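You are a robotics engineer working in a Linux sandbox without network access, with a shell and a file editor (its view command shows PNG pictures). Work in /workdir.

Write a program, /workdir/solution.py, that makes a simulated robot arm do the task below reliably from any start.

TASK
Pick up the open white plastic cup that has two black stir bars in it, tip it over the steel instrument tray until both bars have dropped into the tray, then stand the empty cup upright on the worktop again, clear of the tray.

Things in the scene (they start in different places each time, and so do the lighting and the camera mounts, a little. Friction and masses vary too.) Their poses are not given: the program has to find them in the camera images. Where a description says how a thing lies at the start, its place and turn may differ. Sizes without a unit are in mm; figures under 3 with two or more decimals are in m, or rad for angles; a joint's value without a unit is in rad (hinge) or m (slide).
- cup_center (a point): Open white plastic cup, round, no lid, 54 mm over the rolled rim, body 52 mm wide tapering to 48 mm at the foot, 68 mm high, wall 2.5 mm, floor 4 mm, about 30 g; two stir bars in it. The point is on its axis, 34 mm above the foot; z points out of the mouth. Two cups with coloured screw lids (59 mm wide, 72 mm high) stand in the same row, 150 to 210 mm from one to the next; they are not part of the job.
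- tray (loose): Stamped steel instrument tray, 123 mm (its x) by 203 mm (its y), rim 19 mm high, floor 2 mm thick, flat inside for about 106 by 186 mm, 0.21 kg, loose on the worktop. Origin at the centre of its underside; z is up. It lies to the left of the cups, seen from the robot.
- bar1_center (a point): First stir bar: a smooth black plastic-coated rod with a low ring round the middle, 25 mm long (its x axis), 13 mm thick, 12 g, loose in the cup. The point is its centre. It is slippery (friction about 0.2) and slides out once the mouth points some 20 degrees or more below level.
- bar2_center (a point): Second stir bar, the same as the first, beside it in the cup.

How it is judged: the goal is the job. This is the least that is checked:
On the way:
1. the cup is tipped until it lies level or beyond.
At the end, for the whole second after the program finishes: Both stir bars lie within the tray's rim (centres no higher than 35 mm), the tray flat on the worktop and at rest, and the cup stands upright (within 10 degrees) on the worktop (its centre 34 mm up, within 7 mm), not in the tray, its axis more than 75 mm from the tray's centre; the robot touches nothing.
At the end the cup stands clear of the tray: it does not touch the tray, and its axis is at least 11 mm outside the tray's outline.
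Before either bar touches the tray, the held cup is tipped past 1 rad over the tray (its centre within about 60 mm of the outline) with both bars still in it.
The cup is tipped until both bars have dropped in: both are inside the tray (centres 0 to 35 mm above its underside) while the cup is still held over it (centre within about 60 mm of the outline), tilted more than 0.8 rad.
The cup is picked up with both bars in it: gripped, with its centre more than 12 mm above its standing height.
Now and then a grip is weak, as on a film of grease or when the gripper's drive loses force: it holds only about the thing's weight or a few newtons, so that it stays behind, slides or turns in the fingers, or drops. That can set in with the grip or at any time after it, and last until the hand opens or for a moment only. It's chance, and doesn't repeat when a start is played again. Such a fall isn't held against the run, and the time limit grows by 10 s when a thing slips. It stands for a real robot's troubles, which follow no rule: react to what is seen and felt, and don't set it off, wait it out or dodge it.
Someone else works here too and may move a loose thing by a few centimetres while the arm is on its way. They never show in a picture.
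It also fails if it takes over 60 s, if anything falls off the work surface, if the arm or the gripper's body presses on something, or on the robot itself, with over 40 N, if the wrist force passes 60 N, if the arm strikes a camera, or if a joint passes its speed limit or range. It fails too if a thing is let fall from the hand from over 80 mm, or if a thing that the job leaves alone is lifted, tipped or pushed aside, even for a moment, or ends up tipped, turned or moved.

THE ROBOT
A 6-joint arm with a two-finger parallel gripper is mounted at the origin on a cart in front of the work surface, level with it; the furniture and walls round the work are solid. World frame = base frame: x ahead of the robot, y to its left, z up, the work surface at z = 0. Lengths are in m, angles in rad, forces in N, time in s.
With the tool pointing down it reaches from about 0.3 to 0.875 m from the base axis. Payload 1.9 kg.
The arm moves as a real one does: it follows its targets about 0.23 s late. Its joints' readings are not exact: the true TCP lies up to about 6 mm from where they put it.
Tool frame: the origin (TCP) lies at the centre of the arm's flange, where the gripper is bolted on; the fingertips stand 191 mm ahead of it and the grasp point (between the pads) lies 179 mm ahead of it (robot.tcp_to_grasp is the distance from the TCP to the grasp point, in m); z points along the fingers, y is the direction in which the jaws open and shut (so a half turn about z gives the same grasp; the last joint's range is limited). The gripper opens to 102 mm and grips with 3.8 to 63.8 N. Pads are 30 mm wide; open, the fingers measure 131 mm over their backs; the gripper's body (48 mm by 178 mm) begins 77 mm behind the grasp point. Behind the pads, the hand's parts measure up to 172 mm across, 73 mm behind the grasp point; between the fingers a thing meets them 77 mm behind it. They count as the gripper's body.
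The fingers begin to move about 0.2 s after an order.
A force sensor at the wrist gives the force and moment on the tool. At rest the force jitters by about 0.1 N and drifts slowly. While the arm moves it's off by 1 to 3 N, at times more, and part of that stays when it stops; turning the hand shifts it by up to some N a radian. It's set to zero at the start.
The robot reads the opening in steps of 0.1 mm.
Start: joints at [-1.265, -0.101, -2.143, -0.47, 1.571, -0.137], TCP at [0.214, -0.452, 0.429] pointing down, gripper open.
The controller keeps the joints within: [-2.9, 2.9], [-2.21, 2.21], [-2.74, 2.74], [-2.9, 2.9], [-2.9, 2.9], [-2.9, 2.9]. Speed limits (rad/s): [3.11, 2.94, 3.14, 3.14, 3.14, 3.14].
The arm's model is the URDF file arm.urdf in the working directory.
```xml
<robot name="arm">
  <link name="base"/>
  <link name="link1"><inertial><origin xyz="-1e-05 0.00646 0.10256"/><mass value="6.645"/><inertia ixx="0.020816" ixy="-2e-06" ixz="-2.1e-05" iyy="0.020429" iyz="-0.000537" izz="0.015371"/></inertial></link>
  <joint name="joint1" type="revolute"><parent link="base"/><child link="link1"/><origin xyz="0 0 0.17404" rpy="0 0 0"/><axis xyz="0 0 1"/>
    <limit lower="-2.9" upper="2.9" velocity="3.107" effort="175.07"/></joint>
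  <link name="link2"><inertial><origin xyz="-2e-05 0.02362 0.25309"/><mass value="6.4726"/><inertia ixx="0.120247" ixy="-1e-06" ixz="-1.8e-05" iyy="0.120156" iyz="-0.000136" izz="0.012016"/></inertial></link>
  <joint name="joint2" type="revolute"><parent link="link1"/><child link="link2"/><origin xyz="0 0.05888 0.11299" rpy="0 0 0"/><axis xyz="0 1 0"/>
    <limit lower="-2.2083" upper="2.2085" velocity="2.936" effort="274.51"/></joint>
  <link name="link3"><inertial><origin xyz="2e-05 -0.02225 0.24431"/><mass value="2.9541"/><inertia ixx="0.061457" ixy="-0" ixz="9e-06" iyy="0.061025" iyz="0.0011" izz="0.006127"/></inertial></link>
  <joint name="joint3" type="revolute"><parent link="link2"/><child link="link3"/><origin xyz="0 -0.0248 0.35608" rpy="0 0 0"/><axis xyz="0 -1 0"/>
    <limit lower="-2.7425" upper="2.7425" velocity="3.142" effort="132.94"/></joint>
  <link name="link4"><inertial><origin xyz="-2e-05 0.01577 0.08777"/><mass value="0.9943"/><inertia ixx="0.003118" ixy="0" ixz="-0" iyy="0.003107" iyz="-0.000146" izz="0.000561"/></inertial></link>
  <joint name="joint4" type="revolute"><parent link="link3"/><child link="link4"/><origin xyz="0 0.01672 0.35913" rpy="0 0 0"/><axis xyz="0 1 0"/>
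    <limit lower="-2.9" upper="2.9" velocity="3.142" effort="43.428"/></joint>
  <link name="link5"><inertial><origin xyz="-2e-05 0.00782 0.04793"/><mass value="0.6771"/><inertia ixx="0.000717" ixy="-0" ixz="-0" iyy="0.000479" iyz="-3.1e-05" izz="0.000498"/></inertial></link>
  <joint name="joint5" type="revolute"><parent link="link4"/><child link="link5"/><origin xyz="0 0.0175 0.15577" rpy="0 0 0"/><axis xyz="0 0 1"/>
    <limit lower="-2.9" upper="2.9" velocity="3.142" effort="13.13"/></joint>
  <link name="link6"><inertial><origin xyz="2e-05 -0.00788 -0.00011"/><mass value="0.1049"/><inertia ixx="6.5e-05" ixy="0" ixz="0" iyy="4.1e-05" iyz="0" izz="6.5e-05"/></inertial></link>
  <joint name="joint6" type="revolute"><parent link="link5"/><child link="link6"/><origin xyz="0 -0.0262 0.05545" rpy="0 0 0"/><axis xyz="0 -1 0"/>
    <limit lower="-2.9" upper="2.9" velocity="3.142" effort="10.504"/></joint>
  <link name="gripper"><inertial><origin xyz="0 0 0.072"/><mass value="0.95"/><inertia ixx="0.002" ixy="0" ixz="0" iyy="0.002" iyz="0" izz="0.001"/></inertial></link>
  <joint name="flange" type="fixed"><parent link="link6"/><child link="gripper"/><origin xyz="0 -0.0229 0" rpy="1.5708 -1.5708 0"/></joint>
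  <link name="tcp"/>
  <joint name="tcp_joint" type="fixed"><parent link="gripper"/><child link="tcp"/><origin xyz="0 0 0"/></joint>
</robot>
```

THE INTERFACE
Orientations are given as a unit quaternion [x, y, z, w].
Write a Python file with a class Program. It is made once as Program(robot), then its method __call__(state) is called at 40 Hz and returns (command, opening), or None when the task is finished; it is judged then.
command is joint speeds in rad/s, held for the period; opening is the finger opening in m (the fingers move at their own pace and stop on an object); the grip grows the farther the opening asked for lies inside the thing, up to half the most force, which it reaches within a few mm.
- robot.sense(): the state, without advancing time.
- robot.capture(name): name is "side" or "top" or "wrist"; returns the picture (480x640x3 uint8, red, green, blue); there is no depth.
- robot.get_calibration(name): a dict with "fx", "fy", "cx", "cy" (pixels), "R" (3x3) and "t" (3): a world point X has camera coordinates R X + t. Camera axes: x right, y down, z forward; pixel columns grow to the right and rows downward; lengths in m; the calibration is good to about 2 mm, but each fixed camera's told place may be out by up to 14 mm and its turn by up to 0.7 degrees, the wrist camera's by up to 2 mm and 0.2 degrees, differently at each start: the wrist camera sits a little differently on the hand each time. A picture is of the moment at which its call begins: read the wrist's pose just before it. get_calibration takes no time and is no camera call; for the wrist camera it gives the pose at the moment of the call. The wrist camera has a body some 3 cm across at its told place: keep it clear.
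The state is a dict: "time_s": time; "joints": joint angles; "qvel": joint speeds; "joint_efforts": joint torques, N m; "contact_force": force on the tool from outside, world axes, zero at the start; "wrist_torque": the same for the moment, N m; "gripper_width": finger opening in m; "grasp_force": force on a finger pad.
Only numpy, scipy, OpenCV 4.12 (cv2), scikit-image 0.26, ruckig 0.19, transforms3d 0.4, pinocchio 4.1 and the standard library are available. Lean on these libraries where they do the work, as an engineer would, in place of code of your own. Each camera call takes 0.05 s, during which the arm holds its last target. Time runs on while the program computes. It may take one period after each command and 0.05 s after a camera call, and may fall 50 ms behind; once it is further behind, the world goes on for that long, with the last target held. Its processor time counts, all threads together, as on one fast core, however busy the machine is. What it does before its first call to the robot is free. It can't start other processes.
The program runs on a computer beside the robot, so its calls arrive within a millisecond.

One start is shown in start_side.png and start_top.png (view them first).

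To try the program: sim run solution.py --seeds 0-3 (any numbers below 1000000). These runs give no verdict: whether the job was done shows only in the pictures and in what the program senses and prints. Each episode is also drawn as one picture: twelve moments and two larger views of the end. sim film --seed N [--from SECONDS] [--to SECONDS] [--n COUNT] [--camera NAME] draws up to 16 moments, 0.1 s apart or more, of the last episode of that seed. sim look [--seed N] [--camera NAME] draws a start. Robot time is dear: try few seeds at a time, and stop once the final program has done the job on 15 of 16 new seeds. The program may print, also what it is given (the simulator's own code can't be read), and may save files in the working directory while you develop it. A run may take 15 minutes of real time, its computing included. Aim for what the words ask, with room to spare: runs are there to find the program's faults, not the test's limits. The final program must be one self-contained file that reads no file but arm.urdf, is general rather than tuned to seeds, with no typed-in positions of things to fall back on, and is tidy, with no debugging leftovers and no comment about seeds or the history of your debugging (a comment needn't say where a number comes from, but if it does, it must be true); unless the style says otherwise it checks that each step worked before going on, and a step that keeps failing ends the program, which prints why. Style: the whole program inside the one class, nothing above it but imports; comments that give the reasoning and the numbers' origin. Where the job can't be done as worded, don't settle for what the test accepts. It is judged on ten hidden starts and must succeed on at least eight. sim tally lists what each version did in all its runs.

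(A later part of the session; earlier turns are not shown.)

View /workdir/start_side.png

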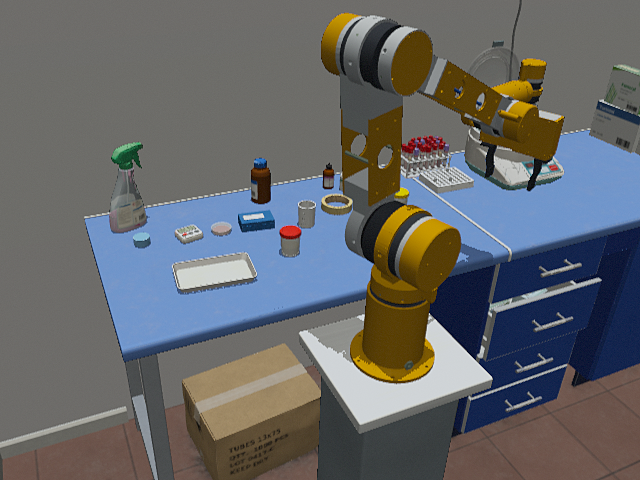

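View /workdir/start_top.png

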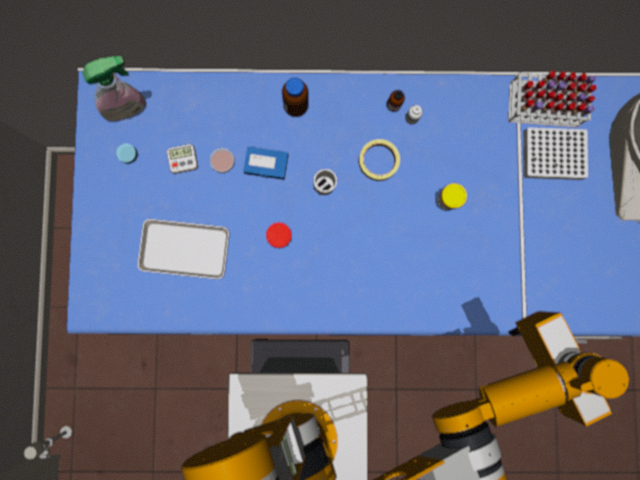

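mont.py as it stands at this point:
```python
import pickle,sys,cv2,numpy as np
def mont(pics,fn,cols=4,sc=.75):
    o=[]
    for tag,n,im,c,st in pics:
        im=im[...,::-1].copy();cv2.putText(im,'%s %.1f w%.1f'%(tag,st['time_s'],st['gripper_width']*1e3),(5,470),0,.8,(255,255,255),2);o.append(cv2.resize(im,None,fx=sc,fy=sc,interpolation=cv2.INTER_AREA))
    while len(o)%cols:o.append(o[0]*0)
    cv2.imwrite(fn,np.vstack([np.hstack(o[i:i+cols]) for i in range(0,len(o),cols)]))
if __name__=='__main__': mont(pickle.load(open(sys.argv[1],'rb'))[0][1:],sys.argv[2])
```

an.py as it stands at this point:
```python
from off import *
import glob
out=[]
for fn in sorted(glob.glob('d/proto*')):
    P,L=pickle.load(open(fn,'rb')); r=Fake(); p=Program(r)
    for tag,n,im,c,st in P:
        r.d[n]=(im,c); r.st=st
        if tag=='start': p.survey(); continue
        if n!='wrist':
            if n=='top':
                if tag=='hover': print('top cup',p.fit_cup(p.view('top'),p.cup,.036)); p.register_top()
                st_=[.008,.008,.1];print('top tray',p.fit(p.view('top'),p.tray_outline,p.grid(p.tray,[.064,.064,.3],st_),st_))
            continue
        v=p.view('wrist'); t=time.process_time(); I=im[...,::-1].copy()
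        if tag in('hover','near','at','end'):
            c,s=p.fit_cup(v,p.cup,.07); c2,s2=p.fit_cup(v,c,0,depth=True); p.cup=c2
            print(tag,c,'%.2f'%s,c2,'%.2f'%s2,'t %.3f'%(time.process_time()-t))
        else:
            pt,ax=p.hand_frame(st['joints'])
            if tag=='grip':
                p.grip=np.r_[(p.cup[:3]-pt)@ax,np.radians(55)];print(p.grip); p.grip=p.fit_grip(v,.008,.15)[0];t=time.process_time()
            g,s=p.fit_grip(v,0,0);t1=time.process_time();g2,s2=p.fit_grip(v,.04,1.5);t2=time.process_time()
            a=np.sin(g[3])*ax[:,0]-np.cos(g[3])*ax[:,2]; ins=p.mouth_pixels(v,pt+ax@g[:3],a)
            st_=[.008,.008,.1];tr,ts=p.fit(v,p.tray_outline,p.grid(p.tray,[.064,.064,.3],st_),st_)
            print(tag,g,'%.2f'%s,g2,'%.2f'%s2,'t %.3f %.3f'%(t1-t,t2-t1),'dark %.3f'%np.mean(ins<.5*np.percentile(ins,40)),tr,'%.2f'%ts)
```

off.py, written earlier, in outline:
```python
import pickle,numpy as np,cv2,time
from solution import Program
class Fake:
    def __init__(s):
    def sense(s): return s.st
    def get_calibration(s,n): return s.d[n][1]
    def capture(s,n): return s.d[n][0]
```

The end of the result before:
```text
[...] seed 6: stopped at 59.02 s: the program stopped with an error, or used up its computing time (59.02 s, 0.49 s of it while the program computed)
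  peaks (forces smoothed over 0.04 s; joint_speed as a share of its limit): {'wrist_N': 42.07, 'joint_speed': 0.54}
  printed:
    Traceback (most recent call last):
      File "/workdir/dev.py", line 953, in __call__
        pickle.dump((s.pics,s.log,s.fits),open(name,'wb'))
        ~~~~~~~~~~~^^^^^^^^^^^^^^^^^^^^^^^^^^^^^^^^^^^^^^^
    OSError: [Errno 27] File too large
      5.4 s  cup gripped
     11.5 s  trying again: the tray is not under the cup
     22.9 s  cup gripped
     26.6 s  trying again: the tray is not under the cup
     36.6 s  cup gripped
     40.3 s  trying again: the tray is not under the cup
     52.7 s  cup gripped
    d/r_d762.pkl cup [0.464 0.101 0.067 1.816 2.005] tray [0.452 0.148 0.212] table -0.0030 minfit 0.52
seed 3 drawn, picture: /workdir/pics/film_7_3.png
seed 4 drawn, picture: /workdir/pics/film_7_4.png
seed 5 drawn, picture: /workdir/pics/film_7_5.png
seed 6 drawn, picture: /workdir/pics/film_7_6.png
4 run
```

```bash
cd /workdir; ls -la d; ulimit -f; cat > an.py <<'E'
import pickle,sys,numpy as np
from mont import mont
np.set_printoptions(precision=4,suppress=True,linewidth=200)
P,L,F=pickle.load(open('d/r_0ad3.pkl','rb'))
for f in F:
    if f[2]!='check_grip' or f[5]<.55: print(f[0],'%.2f'%f[1],f[2],f[3],f[4],'%.2f'%f[5])
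for st,q,h,o in L:
    if 19<st['time_s']<22.5: print('%.2f'%st['time_s'],st['contact_force'].round(1),h[2].round(4),round(st['grasp_force'],1),st['gripper_width'])
mont([p for p in P if p[0]!='watch'],'m1.png')
E
python an.py
```

View /workdir/m1.png

View /workdir/pics/film_7_6.png

```text
total 302592
drwxr-xr-x 2 agent agent     4096 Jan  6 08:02 .
drwxr-xr-x 4 agent agent     4096 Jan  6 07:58 ..
-rw-r--r-- 1 agent agent  2765775 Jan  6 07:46 probe0.pkl
-rw-r--r-- 1 agent agent 20793261 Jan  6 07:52 proto_1799221930.pkl
-rw-r--r-- 1 agent agent 20793261 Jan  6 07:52 proto_1799221933.pkl
-rw-r--r-- 1 agent agent 67108864 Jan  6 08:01 r_04a0.pkl
-rw-r--r-- 1 agent agent 64156116 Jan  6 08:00 r_0ad3.pkl
-rw-r--r-- 1 agent agent 67108864 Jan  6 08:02 r_d762.pkl
-rw-r--r-- 1 agent agent 67108864 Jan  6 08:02 r_f319.pkl
unlimited
0 0.00 survey pick_out_tray [0.3916 0.2877 0.413 ] 0.75
0 0.00 survey pick_out_tray [0.397  0.2815 0.431 ] 0.75
0 0.00 survey pick_out_tray [ 0.6966 -0.2394  0.525 ] 0.22
0 0.00 pick_out_cup fit_cup [0.6524 0.2531 0.034  0.     0.    ] 0.34
0 0.00 pick_out_cup fit_cup [ 0.4682 -0.448   0.034   0.      0.    ] 0.67
0 0.00 pick_out_cup fit_cup [0.6435 0.1682 0.034  0.     0.    ] 0.61
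1 2.33 measure_cup fit_cup [ 0.4641 -0.4405  0.034   0.      0.    ] 0.79
1 2.33 measure_cup fit_cup [ 0.4637 -0.4409  0.0347  0.      0.    ] 0.79
2 2.33 register_top fit_cup [ 0.4682 -0.4476  0.0347  0.      0.    ] 0.67
3 3.48 measure_cup fit_cup [ 0.4637 -0.4405  0.0347  0.      0.    ] 0.77
3 3.48 measure_cup fit_cup [ 0.4637 -0.4405  0.0351  0.      0.    ] 0.77
4 5.33 pick fit_grip [-0.0093 -0.0005  0.0066  1.    ] 0.76
5 5.33 pour measure_tray [0.3941 0.2873 0.413 ] 0.75
28 10.95 pour measure_tray [0.3885 0.3108 0.401 ] 0.64
32 11.93 check_grip fit_grip [-0.0099 -0.0005  0.0078  0.9715] 0.43
33 12.18 check_grip fit_grip [-0.0096 -0.0005  0.0075  0.97  ] 0.47
35 12.65 pour measure_tray [0.3895 0.3093 0.407 ] 0.36
36 12.65 pour measure_tray [0.3821 0.3073 0.432 ] 0.48
39 13.43 check_grip fit_grip [-0.0096 -0.0005  0.0072  0.9805] 0.55
40 13.68 check_grip fit_grip [-0.0093 -0.0005  0.0072  1.009 ] 0.52
41 13.93 check_grip fit_grip [-0.0092 -0.0005  0.0075  1.009 ] 0.52
42 14.18 check_grip fit_grip [-0.0093 -0.0005  0.0075  1.    ] 0.53
43 14.43 check_grip fit_grip [-0.0089 -0.0005  0.0059  0.943 ] 0.54
44 14.68 check_grip fit_grip [-0.0093 -0.0005  0.0066  0.934 ] 0.53
46 15.18 check_grip fit_grip [-0.0077 -0.0005  0.0038  0.916 ] 0.54
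48 15.95 check_grip fit_grip [-0.008  -0.0005  0.0047  0.925 ] 0.54
49 16.20 check_grip fit_grip [-0.0086 -0.0005  0.0053  0.934 ] 0.55
50 16.45 check_grip fit_grip [-0.0084 -0.0005  0.0054  0.925 ] 0.54
51 16.70 check_grip fit_grip [-0.0093 -0.0005  0.0066  0.955 ] 0.54
53 17.20 check_grip fit_grip [-0.0093 -0.0005  0.0072  0.961 ] 0.47
54 17.45 check_grip fit_grip [-0.0096 -0.0005  0.0069  0.9625] 0.42
55 17.70 check_grip fit_grip [-0.0096 -0.0005  0.0084  0.9715] 0.52
64 24.18 inspect measure_tray [0.3871 0.3128 0.406 ] 0.36
65 24.18 inspect measure_tray [0.3801 0.3088 0.413 ] 0.75
65 24.18 find_cup fit_cup [0.4555 0.1523 0.0351 0.     0.    ] 0.88
66 24.18 count_bars measure_tray [0.387  0.3128 0.407 ] 0.36
67 25.57 count_bars measure_tray [0.3876 0.3128 0.407 ] 0.80
68 26.88 count_bars measure_tray [0.3876 0.3122 0.401 ] 0.79
19.02 [-1.2 -1.2 -0.4] 0.0759 31.9 0.051282
19.05 [-1.4 -0.9 -0.7] 0.0737 31.9 0.051282
19.07 [-1.  -1.4 -0.5] 0.0703 31.9 0.051282
19.10 [-1.8 -1.1 -1. ] 0.067 31.9 0.051282
19.12 [-1.3 -1.4 -1. ] 0.064 31.9 0.051282
19.15 [-0.9 -0.8 -1. ] 0.0613 31.9 0.051282
19.18 [-1.5 -1.7 -0. ] 0.059 31.9 0.051282
19.20 [-0.7 -1.5 -0.3] 0.0571 31.9 0.051282
19.27 [-1.  -1.8  0.2] 0.0555 31.9 0.051282
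19.30 [-0.4 -1.3 -0.5] 0.0543 31.9 0.051282
19.32 [-1.  -1.6 -0.7] 0.0535 31.9 0.051282
19.35 [-1.6 -1.8 -0.7] 0.0529 31.9 0.051282
19.38 [-1.4 -1.7 -0.8] 0.0526 31.9 0.051282
19.40 [-1.  -1.7 -1.1] 0.0525 31.9 0.051282
19.43 [-1.7 -1.4 -0.7] 0.0524 31.9 0.051282
19.45 [-1.6 -1.  -1. ] 0.0524 31.9 0.051282
19.52 [-0.7 -1.2 -1. ] 0.0524 31.9 0.051282
19.55 [-0.8 -0.9 -0.9] 0.0524 31.9 0.051282
19.57 [-1.1 -0.9 -0.7] 0.0524 31.9 0.051282
19.60 [-1.3 -1.1 -0.7] 0.0524 31.9 0.051282
19.62 [-1.3 -0.9 -0.7] 0.0524 31.9 0.051282
19.65 [-1.2 -0.9 -0.5] 0.0524 31.9 0.051282
19.68 [-1.2 -0.8 -0.5] 0.0524 31.9 0.051282
19.70 [-1.  -0.8 -0.5] 0.0524 31.9 0.051282
19.77 [-1.2 -1.2 -0.4] 0.0524 31.9 0.051282
19.80 [-1.1 -1.1 -0.5] 0.0524 31.9 0.051282
19.82 [-1.1 -1.  -0.6] 0.0524 31.9 0.051282
19.85 [-1.2 -1.  -0.6] 0.0524 31.9 0.051282
19.88 [-1.2 -0.7 -0.5] 0.0523 31.9 0.051282
19.90 [-1.4 -0.8 -0.4] 0.0523 31.9 0.051282
19.93 [-1.4 -0.9 -0.4] 0.0522 31.9 0.051282
19.95 [-1.4 -0.8 -0.5] 0.0521 31.9 0.051282
19.98 [-1.4 -0.8 -0.4] 0.052 31.9 0.051282
20.00 [-1.4 -0.6 -0.3] 0.0519 31.9 0.051282
20.02 [-1.4 -0.7 -0.4] 0.0517 31.9 0.051282
20.05 [-1.4 -0.8 -0.5] 0.0516 31.9 0.051282
20.07 [-1.4 -0.6 -0.6] 0.0514 31.9 0.051282
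20.10 [-1.3 -0.9 -0.7] 0.0512 31.9 0.051282
20.12 [-1.3 -0.9 -0.7] 0.051 31.9 0.051282
20.15 [-1.5 -1.  -0.7] 0.0508 31.9 0.051282
20.18 [-1.4 -0.9 -0.7] 0.0506 31.9 0.051282
20.20 [-1.4 -0.9 -0.6] 0.0503 31.9 0.051282
20.23 [-1.4 -0.7 -0.5] 0.0501 31.9 0.051282
20.25 [-1.4 -1.  -0.6] 0.0499 31.9 0.051282
20.27 [-1.5 -0.9 -0.6] 0.0497 31.9 0.051282
20.30 [-1.5 -0.7 -0.7] 0.0494 31.9 0.051282
20.32 [-1.5 -0.8 -0.6] 0.0492 31.9 0.051282
20.35 [-1.6 -0.8 -0.7] 0.049 31.9 0.051282
20.38 [-1.6 -0.9 -0.6] 0.0488 31.9 0.051282
20.40 [-1.6 -0.9 -0.7] 0.0485 31.9 0.051282
20.43 [-1.5 -1.  -0.7] 0.0483 31.9 0.051282
20.45 [-1.5 -1.1 -0.7] 0.0481 31.9 0.051282
20.48 [-1.4 -0.9 -0.6] 0.0479 31.9 0.051282
20.50 [-1.4 -0.9 -0.5] 0.0476 31.9 0.051282
20.52 [-1.3 -0.8 -0.5] 0.0474 31.9 0.051282
20.55 [-1.3 -1.  -0.5] 0.0472 31.9 0.051282
20.57 [-1.3 -1.1 -0.6] 0.047 31.9 0.051282
20.60 [-1.3 -1.  -0.5] 0.0467 31.9 0.051282
20.62 [-1.3 -1.  -0.8] 0.0465 31.9 0.051282
20.65 [-1.3 -1.  -0.6] 0.0463 31.9 0.051282
20.68 [-1.4 -1.1 -0.5] 0.0461 31.9 0.051282
20.70 [-1.6 -1.1 -0.6] 0.0458 31.9 0.051282
20.73 [-1.6 -0.9 -0.5] 0.0456 31.9 0.051282
20.75 [-1.5 -1.1 -0.5] 0.0454 31.9 0.051282
20.77 [-1.5 -1.1 -0.7] 0.0452 31.9 0.051282
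20.80 [-1.3 -1.  -0.7] 0.0449 31.9 0.051282
20.82 [-1.4 -1.  -0.7] 0.0447 31.9 0.051282
20.85 [-1.3 -1.1 -0.5] 0.0445 31.9 0.051282
20.88 [-1.3 -0.8 -0.4] 0.0443 31.9 0.051282
20.90 [-1.3 -1.  -0.5] 0.044 31.9 0.051282
20.93 [-3.1 -0.3  4.1] 0.044 31.8 0.051282
20.95 [-8.8 -4.4 13.1] 0.0441 31.7 0.051282
20.98 [-14.1  -7.2  21.6] 0.0443 31.6 0.051282
21.00 [-18.   -8.9  27.3] 0.0446 31.5 0.051282
21.02 [-21.2 -10.   31.7] 0.0449 31.5 0.051282
21.05 [-23.4 -10.9  34.9] 0.0452 31.5 0.051282
21.07 [-13.3  -5.5  20.3] 0.0455 31.6 0.051282
21.10 [-15.7  -5.5  22.2] 0.0456 31.6 0.051282
21.12 [-16.5  -6.   25.3] 0.0456 31.6 0.051282
21.15 [-16.5  -6.1  25.2] 0.0456 31.6 0.051282
21.18 [-16.5  -6.2  25.2] 0.0456 31.6 0.051282
21.20 [-16.4  -6.1  25.2] 0.0456 31.6 0.051282
21.23 [-16.4  -5.9  25.1] 0.0456 31.6 0.051282
21.25 [-16.   -5.8  23.6] 0.0456 31.6 0.051282
21.27 [-15.4  -5.4  21.6] 0.0456 31.6 0.051282
21.30 [-14.9  -4.9  20.2] 0.0456 31.6 0.051282
21.32 [-14.4  -4.4  19.3] 0.0456 31.6 0.051282
21.35 [-14.2  -4.1  18.3] 0.0456 31.7 0.051282
21.38 [-13.8  -3.9  17.7] 0.0456 31.7 0.051282
21.40 [-13.6  -3.7  17.2] 0.0456 31.7 0.051282
21.43 [-13.3  -3.5  16.8] 0.0456 31.7 0.051282
21.45 [-12.9  -3.3  16.4] 0.0456 31.7 0.051282
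21.48 [-12.5  -3.2  15.9] 0.0456 31.7 0.051282
21.50 [-12.3  -3.2  15.5] 0.0456 31.7 0.051282
21.52 [-1.6 -1.8 -0.7] 0.0456 0.0 0.053391
21.55 [-1.4 -1.  -0.4] 0.0456 0.0 0.05772
21.57 [-1.4 -0.6 -0.4] 0.0456 0.0 0.063381
21.60 [-1.3 -0.9 -0.2] 0.0456 0.0 0.069153
21.62 [-1.4 -1.  -0.3] 0.0456 0.0 0.072816
21.65 [-1.4 -1.  -0.3] 0.0456 0.0 0.074925
21.68 [-1.4 -1.  -0.3] 0.0456 0.0 0.076146
21.70 [-1.3 -1.  -0.3] 0.0456 0.0 0.076923
21.73 [-1.3 -1.  -0.2] 0.0456 0.0 0.077367
21.75 [-1.4 -0.9 -0.2] 0.0456 0.0 0.077589
21.77 [-1.3 -0.8 -0.3] 0.0456 0.0 0.077811
21.80 [-1.3 -1.1 -0.3] 0.0456 0.0 0.077922
21.82 [-1.3 -1.1 -0.2] 0.0456 0.0 0.077922
21.85 [-1.2 -1.  -0.2] 0.0456 0.0 0.077922
21.88 [-1.2 -0.9 -0.2] 0.0456 0.0 0.077922
21.90 [-1.2 -0.9 -0.4] 0.0456 0.0 0.078033
21.93 [-1.3 -0.9 -0.2] 0.0457 0.0 0.078033
21.95 [-1.4 -0.9 -0.2] 0.0459 0.0 0.078033
21.98 [-1.3 -0.9 -0.2] 0.0462 0.0 0.078033
22.00 [-1.2 -0.9 -0.4] 0.0469 0.0 0.078033
22.02 [-1.3 -0.9 -0.4] 0.0478 0.0 0.078033
22.05 [-1.2 -0.9 -0.4] 0.0491 0.0 0.078033
22.07 [-1.2 -0.9 -0.5] 0.0508 0.0 0.078033
22.10 [-1.3 -0.9 -0.4] 0.0529 0.0 0.078033
22.12 [-1.2 -1.2 -0.6] 0.0553 0.0 0.078033
22.15 [-1.3 -1.2 -0.7] 0.0581 0.0 0.078033
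22.18 [-1.3 -1.1 -0.6] 0.0613 0.0 0.078033
22.20 [-1.3 -0.8 -0.9] 0.0648 0.0 0.078033
22.23 [-1.3 -1.1 -1. ] 0.0685 0.0 0.078033
22.25 [-1.7 -0.7 -0.9] 0.0725 0.0 0.078033
22.27 [-1.6 -0.9 -0.8] 0.0765 0.0 0.078033
22.30 [-1.9 -0.8 -0.8] 0.0806 0.0 0.078033
22.32 [-2.  -0.5 -0.8] 0.0847 0.0 0.078033
22.35 [-2.1 -0.2 -0.7] 0.0888 0.0 0.078033
22.38 [-1.6 -0.2 -1. ] 0.0927 0.0 0.078033
22.40 [-1.9 -0.6 -1.1] 0.0964 0.0 0.078033
22.43 [-1.2 -1.2 -0.2] 0.0999 0.0 0.078033
22.45 [-1.8 -1.2 -0.2] 0.1031 0.0 0.078033
22.48 [-2.1 -0.9 -0. ] 0.1059 0.0 0.078033
```

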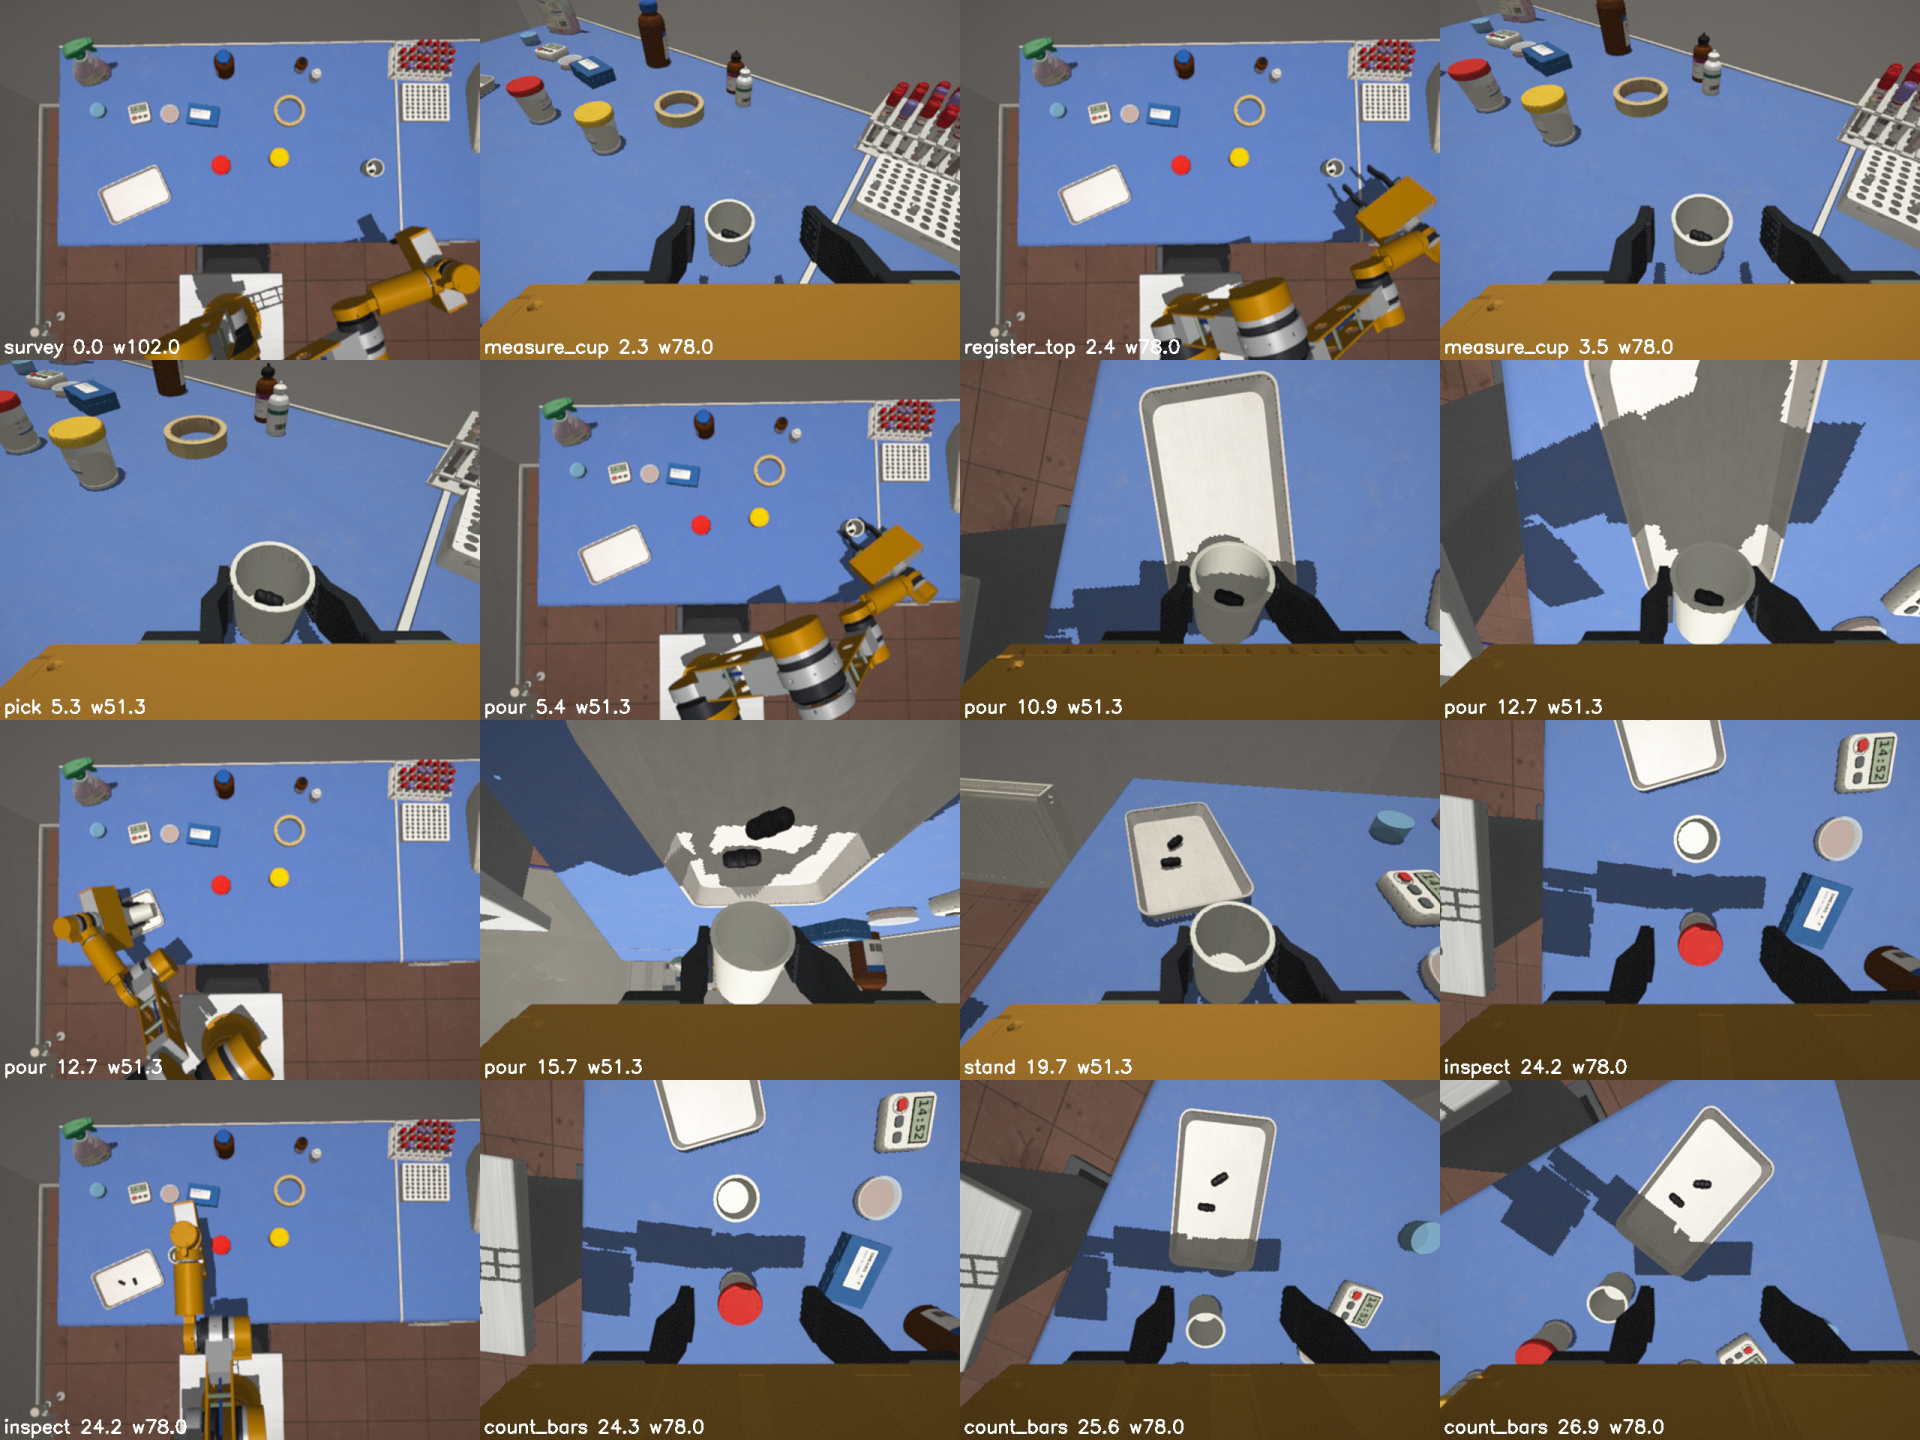

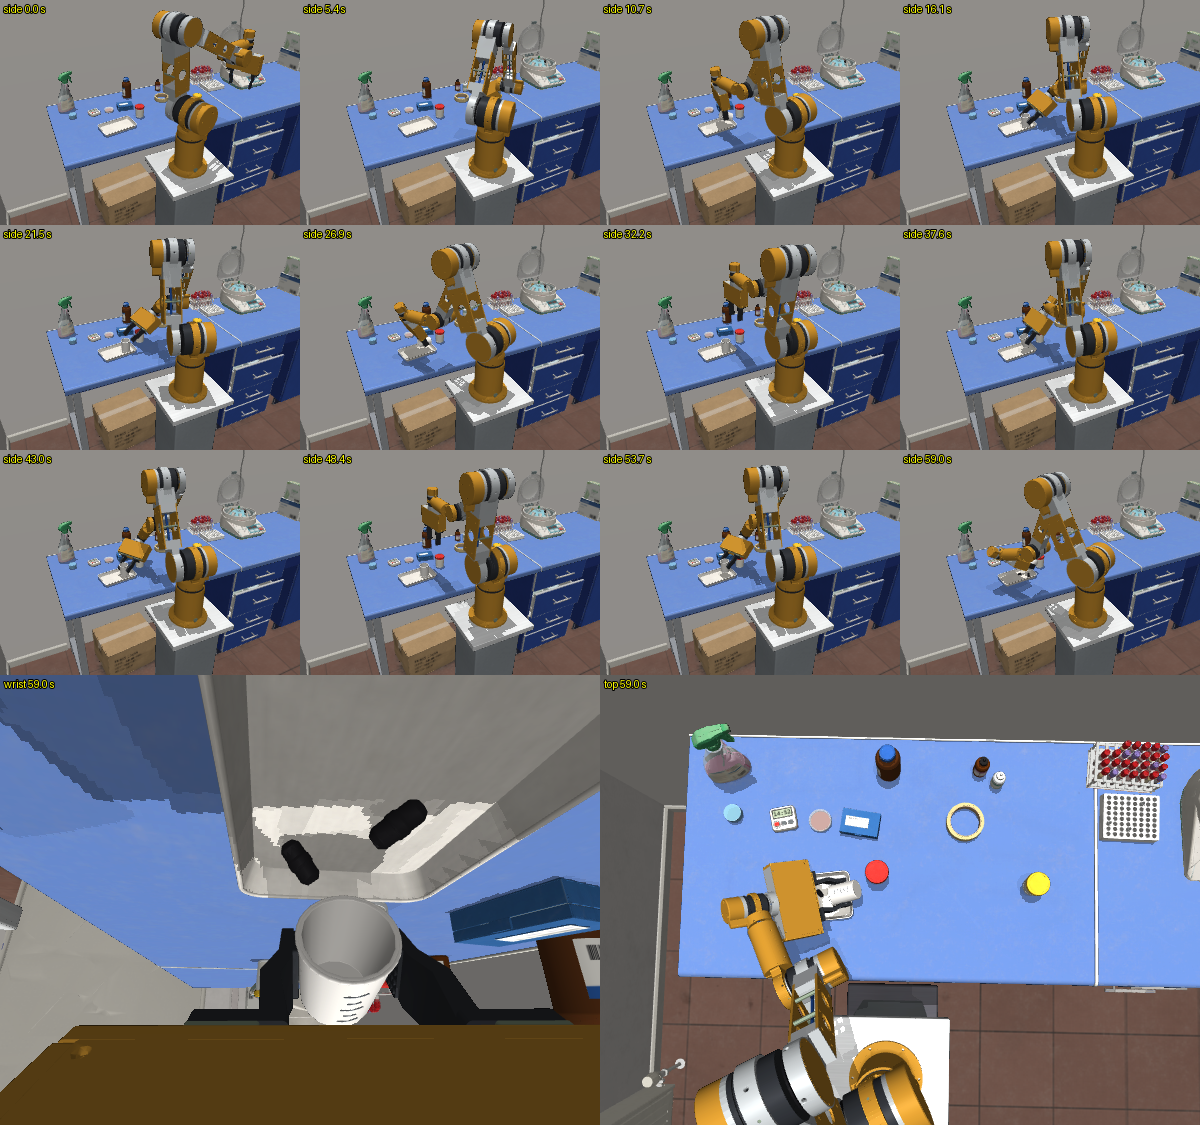

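```bash
cd /workdir; rm d/r_04a0.pkl d/r_d762.pkl d/r_f319.pkl; sim film --seed 4 --from 17 --to 25 --n 16 --camera wrist; cat > an.py <<'E'
from off import *
P,L,F=pickle.load(open('d/r_0ad3.pkl','rb'))
o=[cv2.resize(P[i][2][100:200,280:380,::-1],None,fx=6,fy=6,interpolation=0) for i in (67,68)]
cv2.imwrite('m1.png',np.hstack(o))
print(P[67][2][160:180,315:345].mean(2).astype(int))
E
python an.py
```

View /workdir/m1.png

```text
picture: /workdir/pics/part_0_4.png
[[242 243 242 244 245 246 243 243 243 243 243 242 242 242 241 243 242 242 241 241 242 243 242 242 243 240 239 240 242 240]
 [242 244 243 246 246 248 246 244 243 244 245 243 244 243 245 245 244 242 241 241 241 243 243 241 242 240 239 242 240 241]
 [243 243 245 242 238 236 241 242 244 248 248 247 245 244 243 247 245 243 242 242 244 244 243 243 241 240 239 241 242 240]
 [244 245 245 230 167 153 170 188 208 233 239 235 225 196 206 228 238 241 245 245 246 245 244 243 242 241 240 241 240 240]
 [246 244 232 174  89  54  69  83  97 114 123 125 108  91 102 117 154 197 229 235 234 233 240 241 243 242 240 241 240 239]
 [245 240 184 102  36  13  23  22  23  18  24  28  19  25  20  29  54  91 116 123 131 137 166 204 236 244 242 241 240 241]
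 [247 236 138  38  18  23  36  33  28  28  28  23  20  29  30  23  11  17  28  30  32  41  69 112 182 234 243 241 240 239]
 [248 232 114  25  25  34  41  40  34  42  34  32  29  33  39  30  28  25  22  26  23  23  19  49 102 191 243 243 241 240]
 [245 210  99  29  27  37  43  49  52  55  51  34  38  37  41  37  32  37  40  37  39  24  25  25  62 160 237 243 241 239]
 [237 168  67  26  33  47  49  46  57  67  56  46  41  43  48  46  34  36  38  41  48  41  29  19  46 135 223 242 239 241]
 [239 183  80  22  16  37  41  47  51  65  60  51  44  48  54  44  35  35  44  49  54  41  45  24  51 142 226 243 240 238]
 [244 208 107  30  21  31  35  39  36  47  46  30  41  45  49  46  31  34  42  47  54  56  46  26  64 166 240 243 240 240]
 [245 236 166  82  41  30  25  24  28  32  27  38  37  33  42  36  32  30  42  40  44  50  43  23  70 168 244 243 241 242]
 [244 246 232 177 128  83  63  61  57  48  24  25  23  26  25  25  19  17  28  24  20  34  32  35  81 167 241 243 240 240]
 [242 245 246 239 213 180 168 167 154 125  93  69  44  24  36  41  63  55  48  47  27  30  65 109 141 197 239 242 240 243]
 [241 241 245 246 246 245 246 246 239 220 185 155 119  93  93 122 158 156 135 120  93  90 135 195 226 239 243 241 240 240]
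 [241 242 243 243 245 246 245 246 247 244 245 239 213 183 187 213 240 236 222 212 185 176 212 243 245 242 241 241 239 239]
 [241 241 244 242 243 244 244 242 242 243 245 245 244 243 241 243 245 245 246 244 242 240 243 242 242 241 240 239 240 237]
 [241 242 240 242 243 243 242 243 242 240 239 240 242 243 244 241 241 240 244 245 242 240 242 241 241 241 239 241 240 241]
 [241 240 243 242 242 243 243 240 241 239 242 240 241 241 241 240 240 241 242 242 240 238 239 241 241 239 239 238 240 240]]
```

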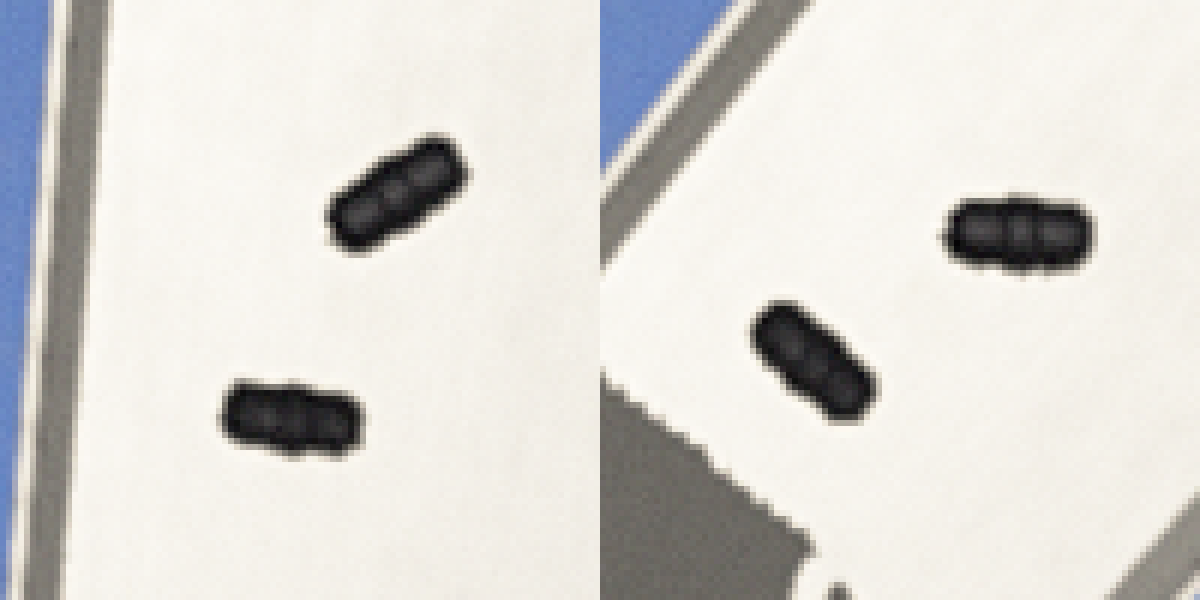

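View /workdir/pics/part_0_4.png

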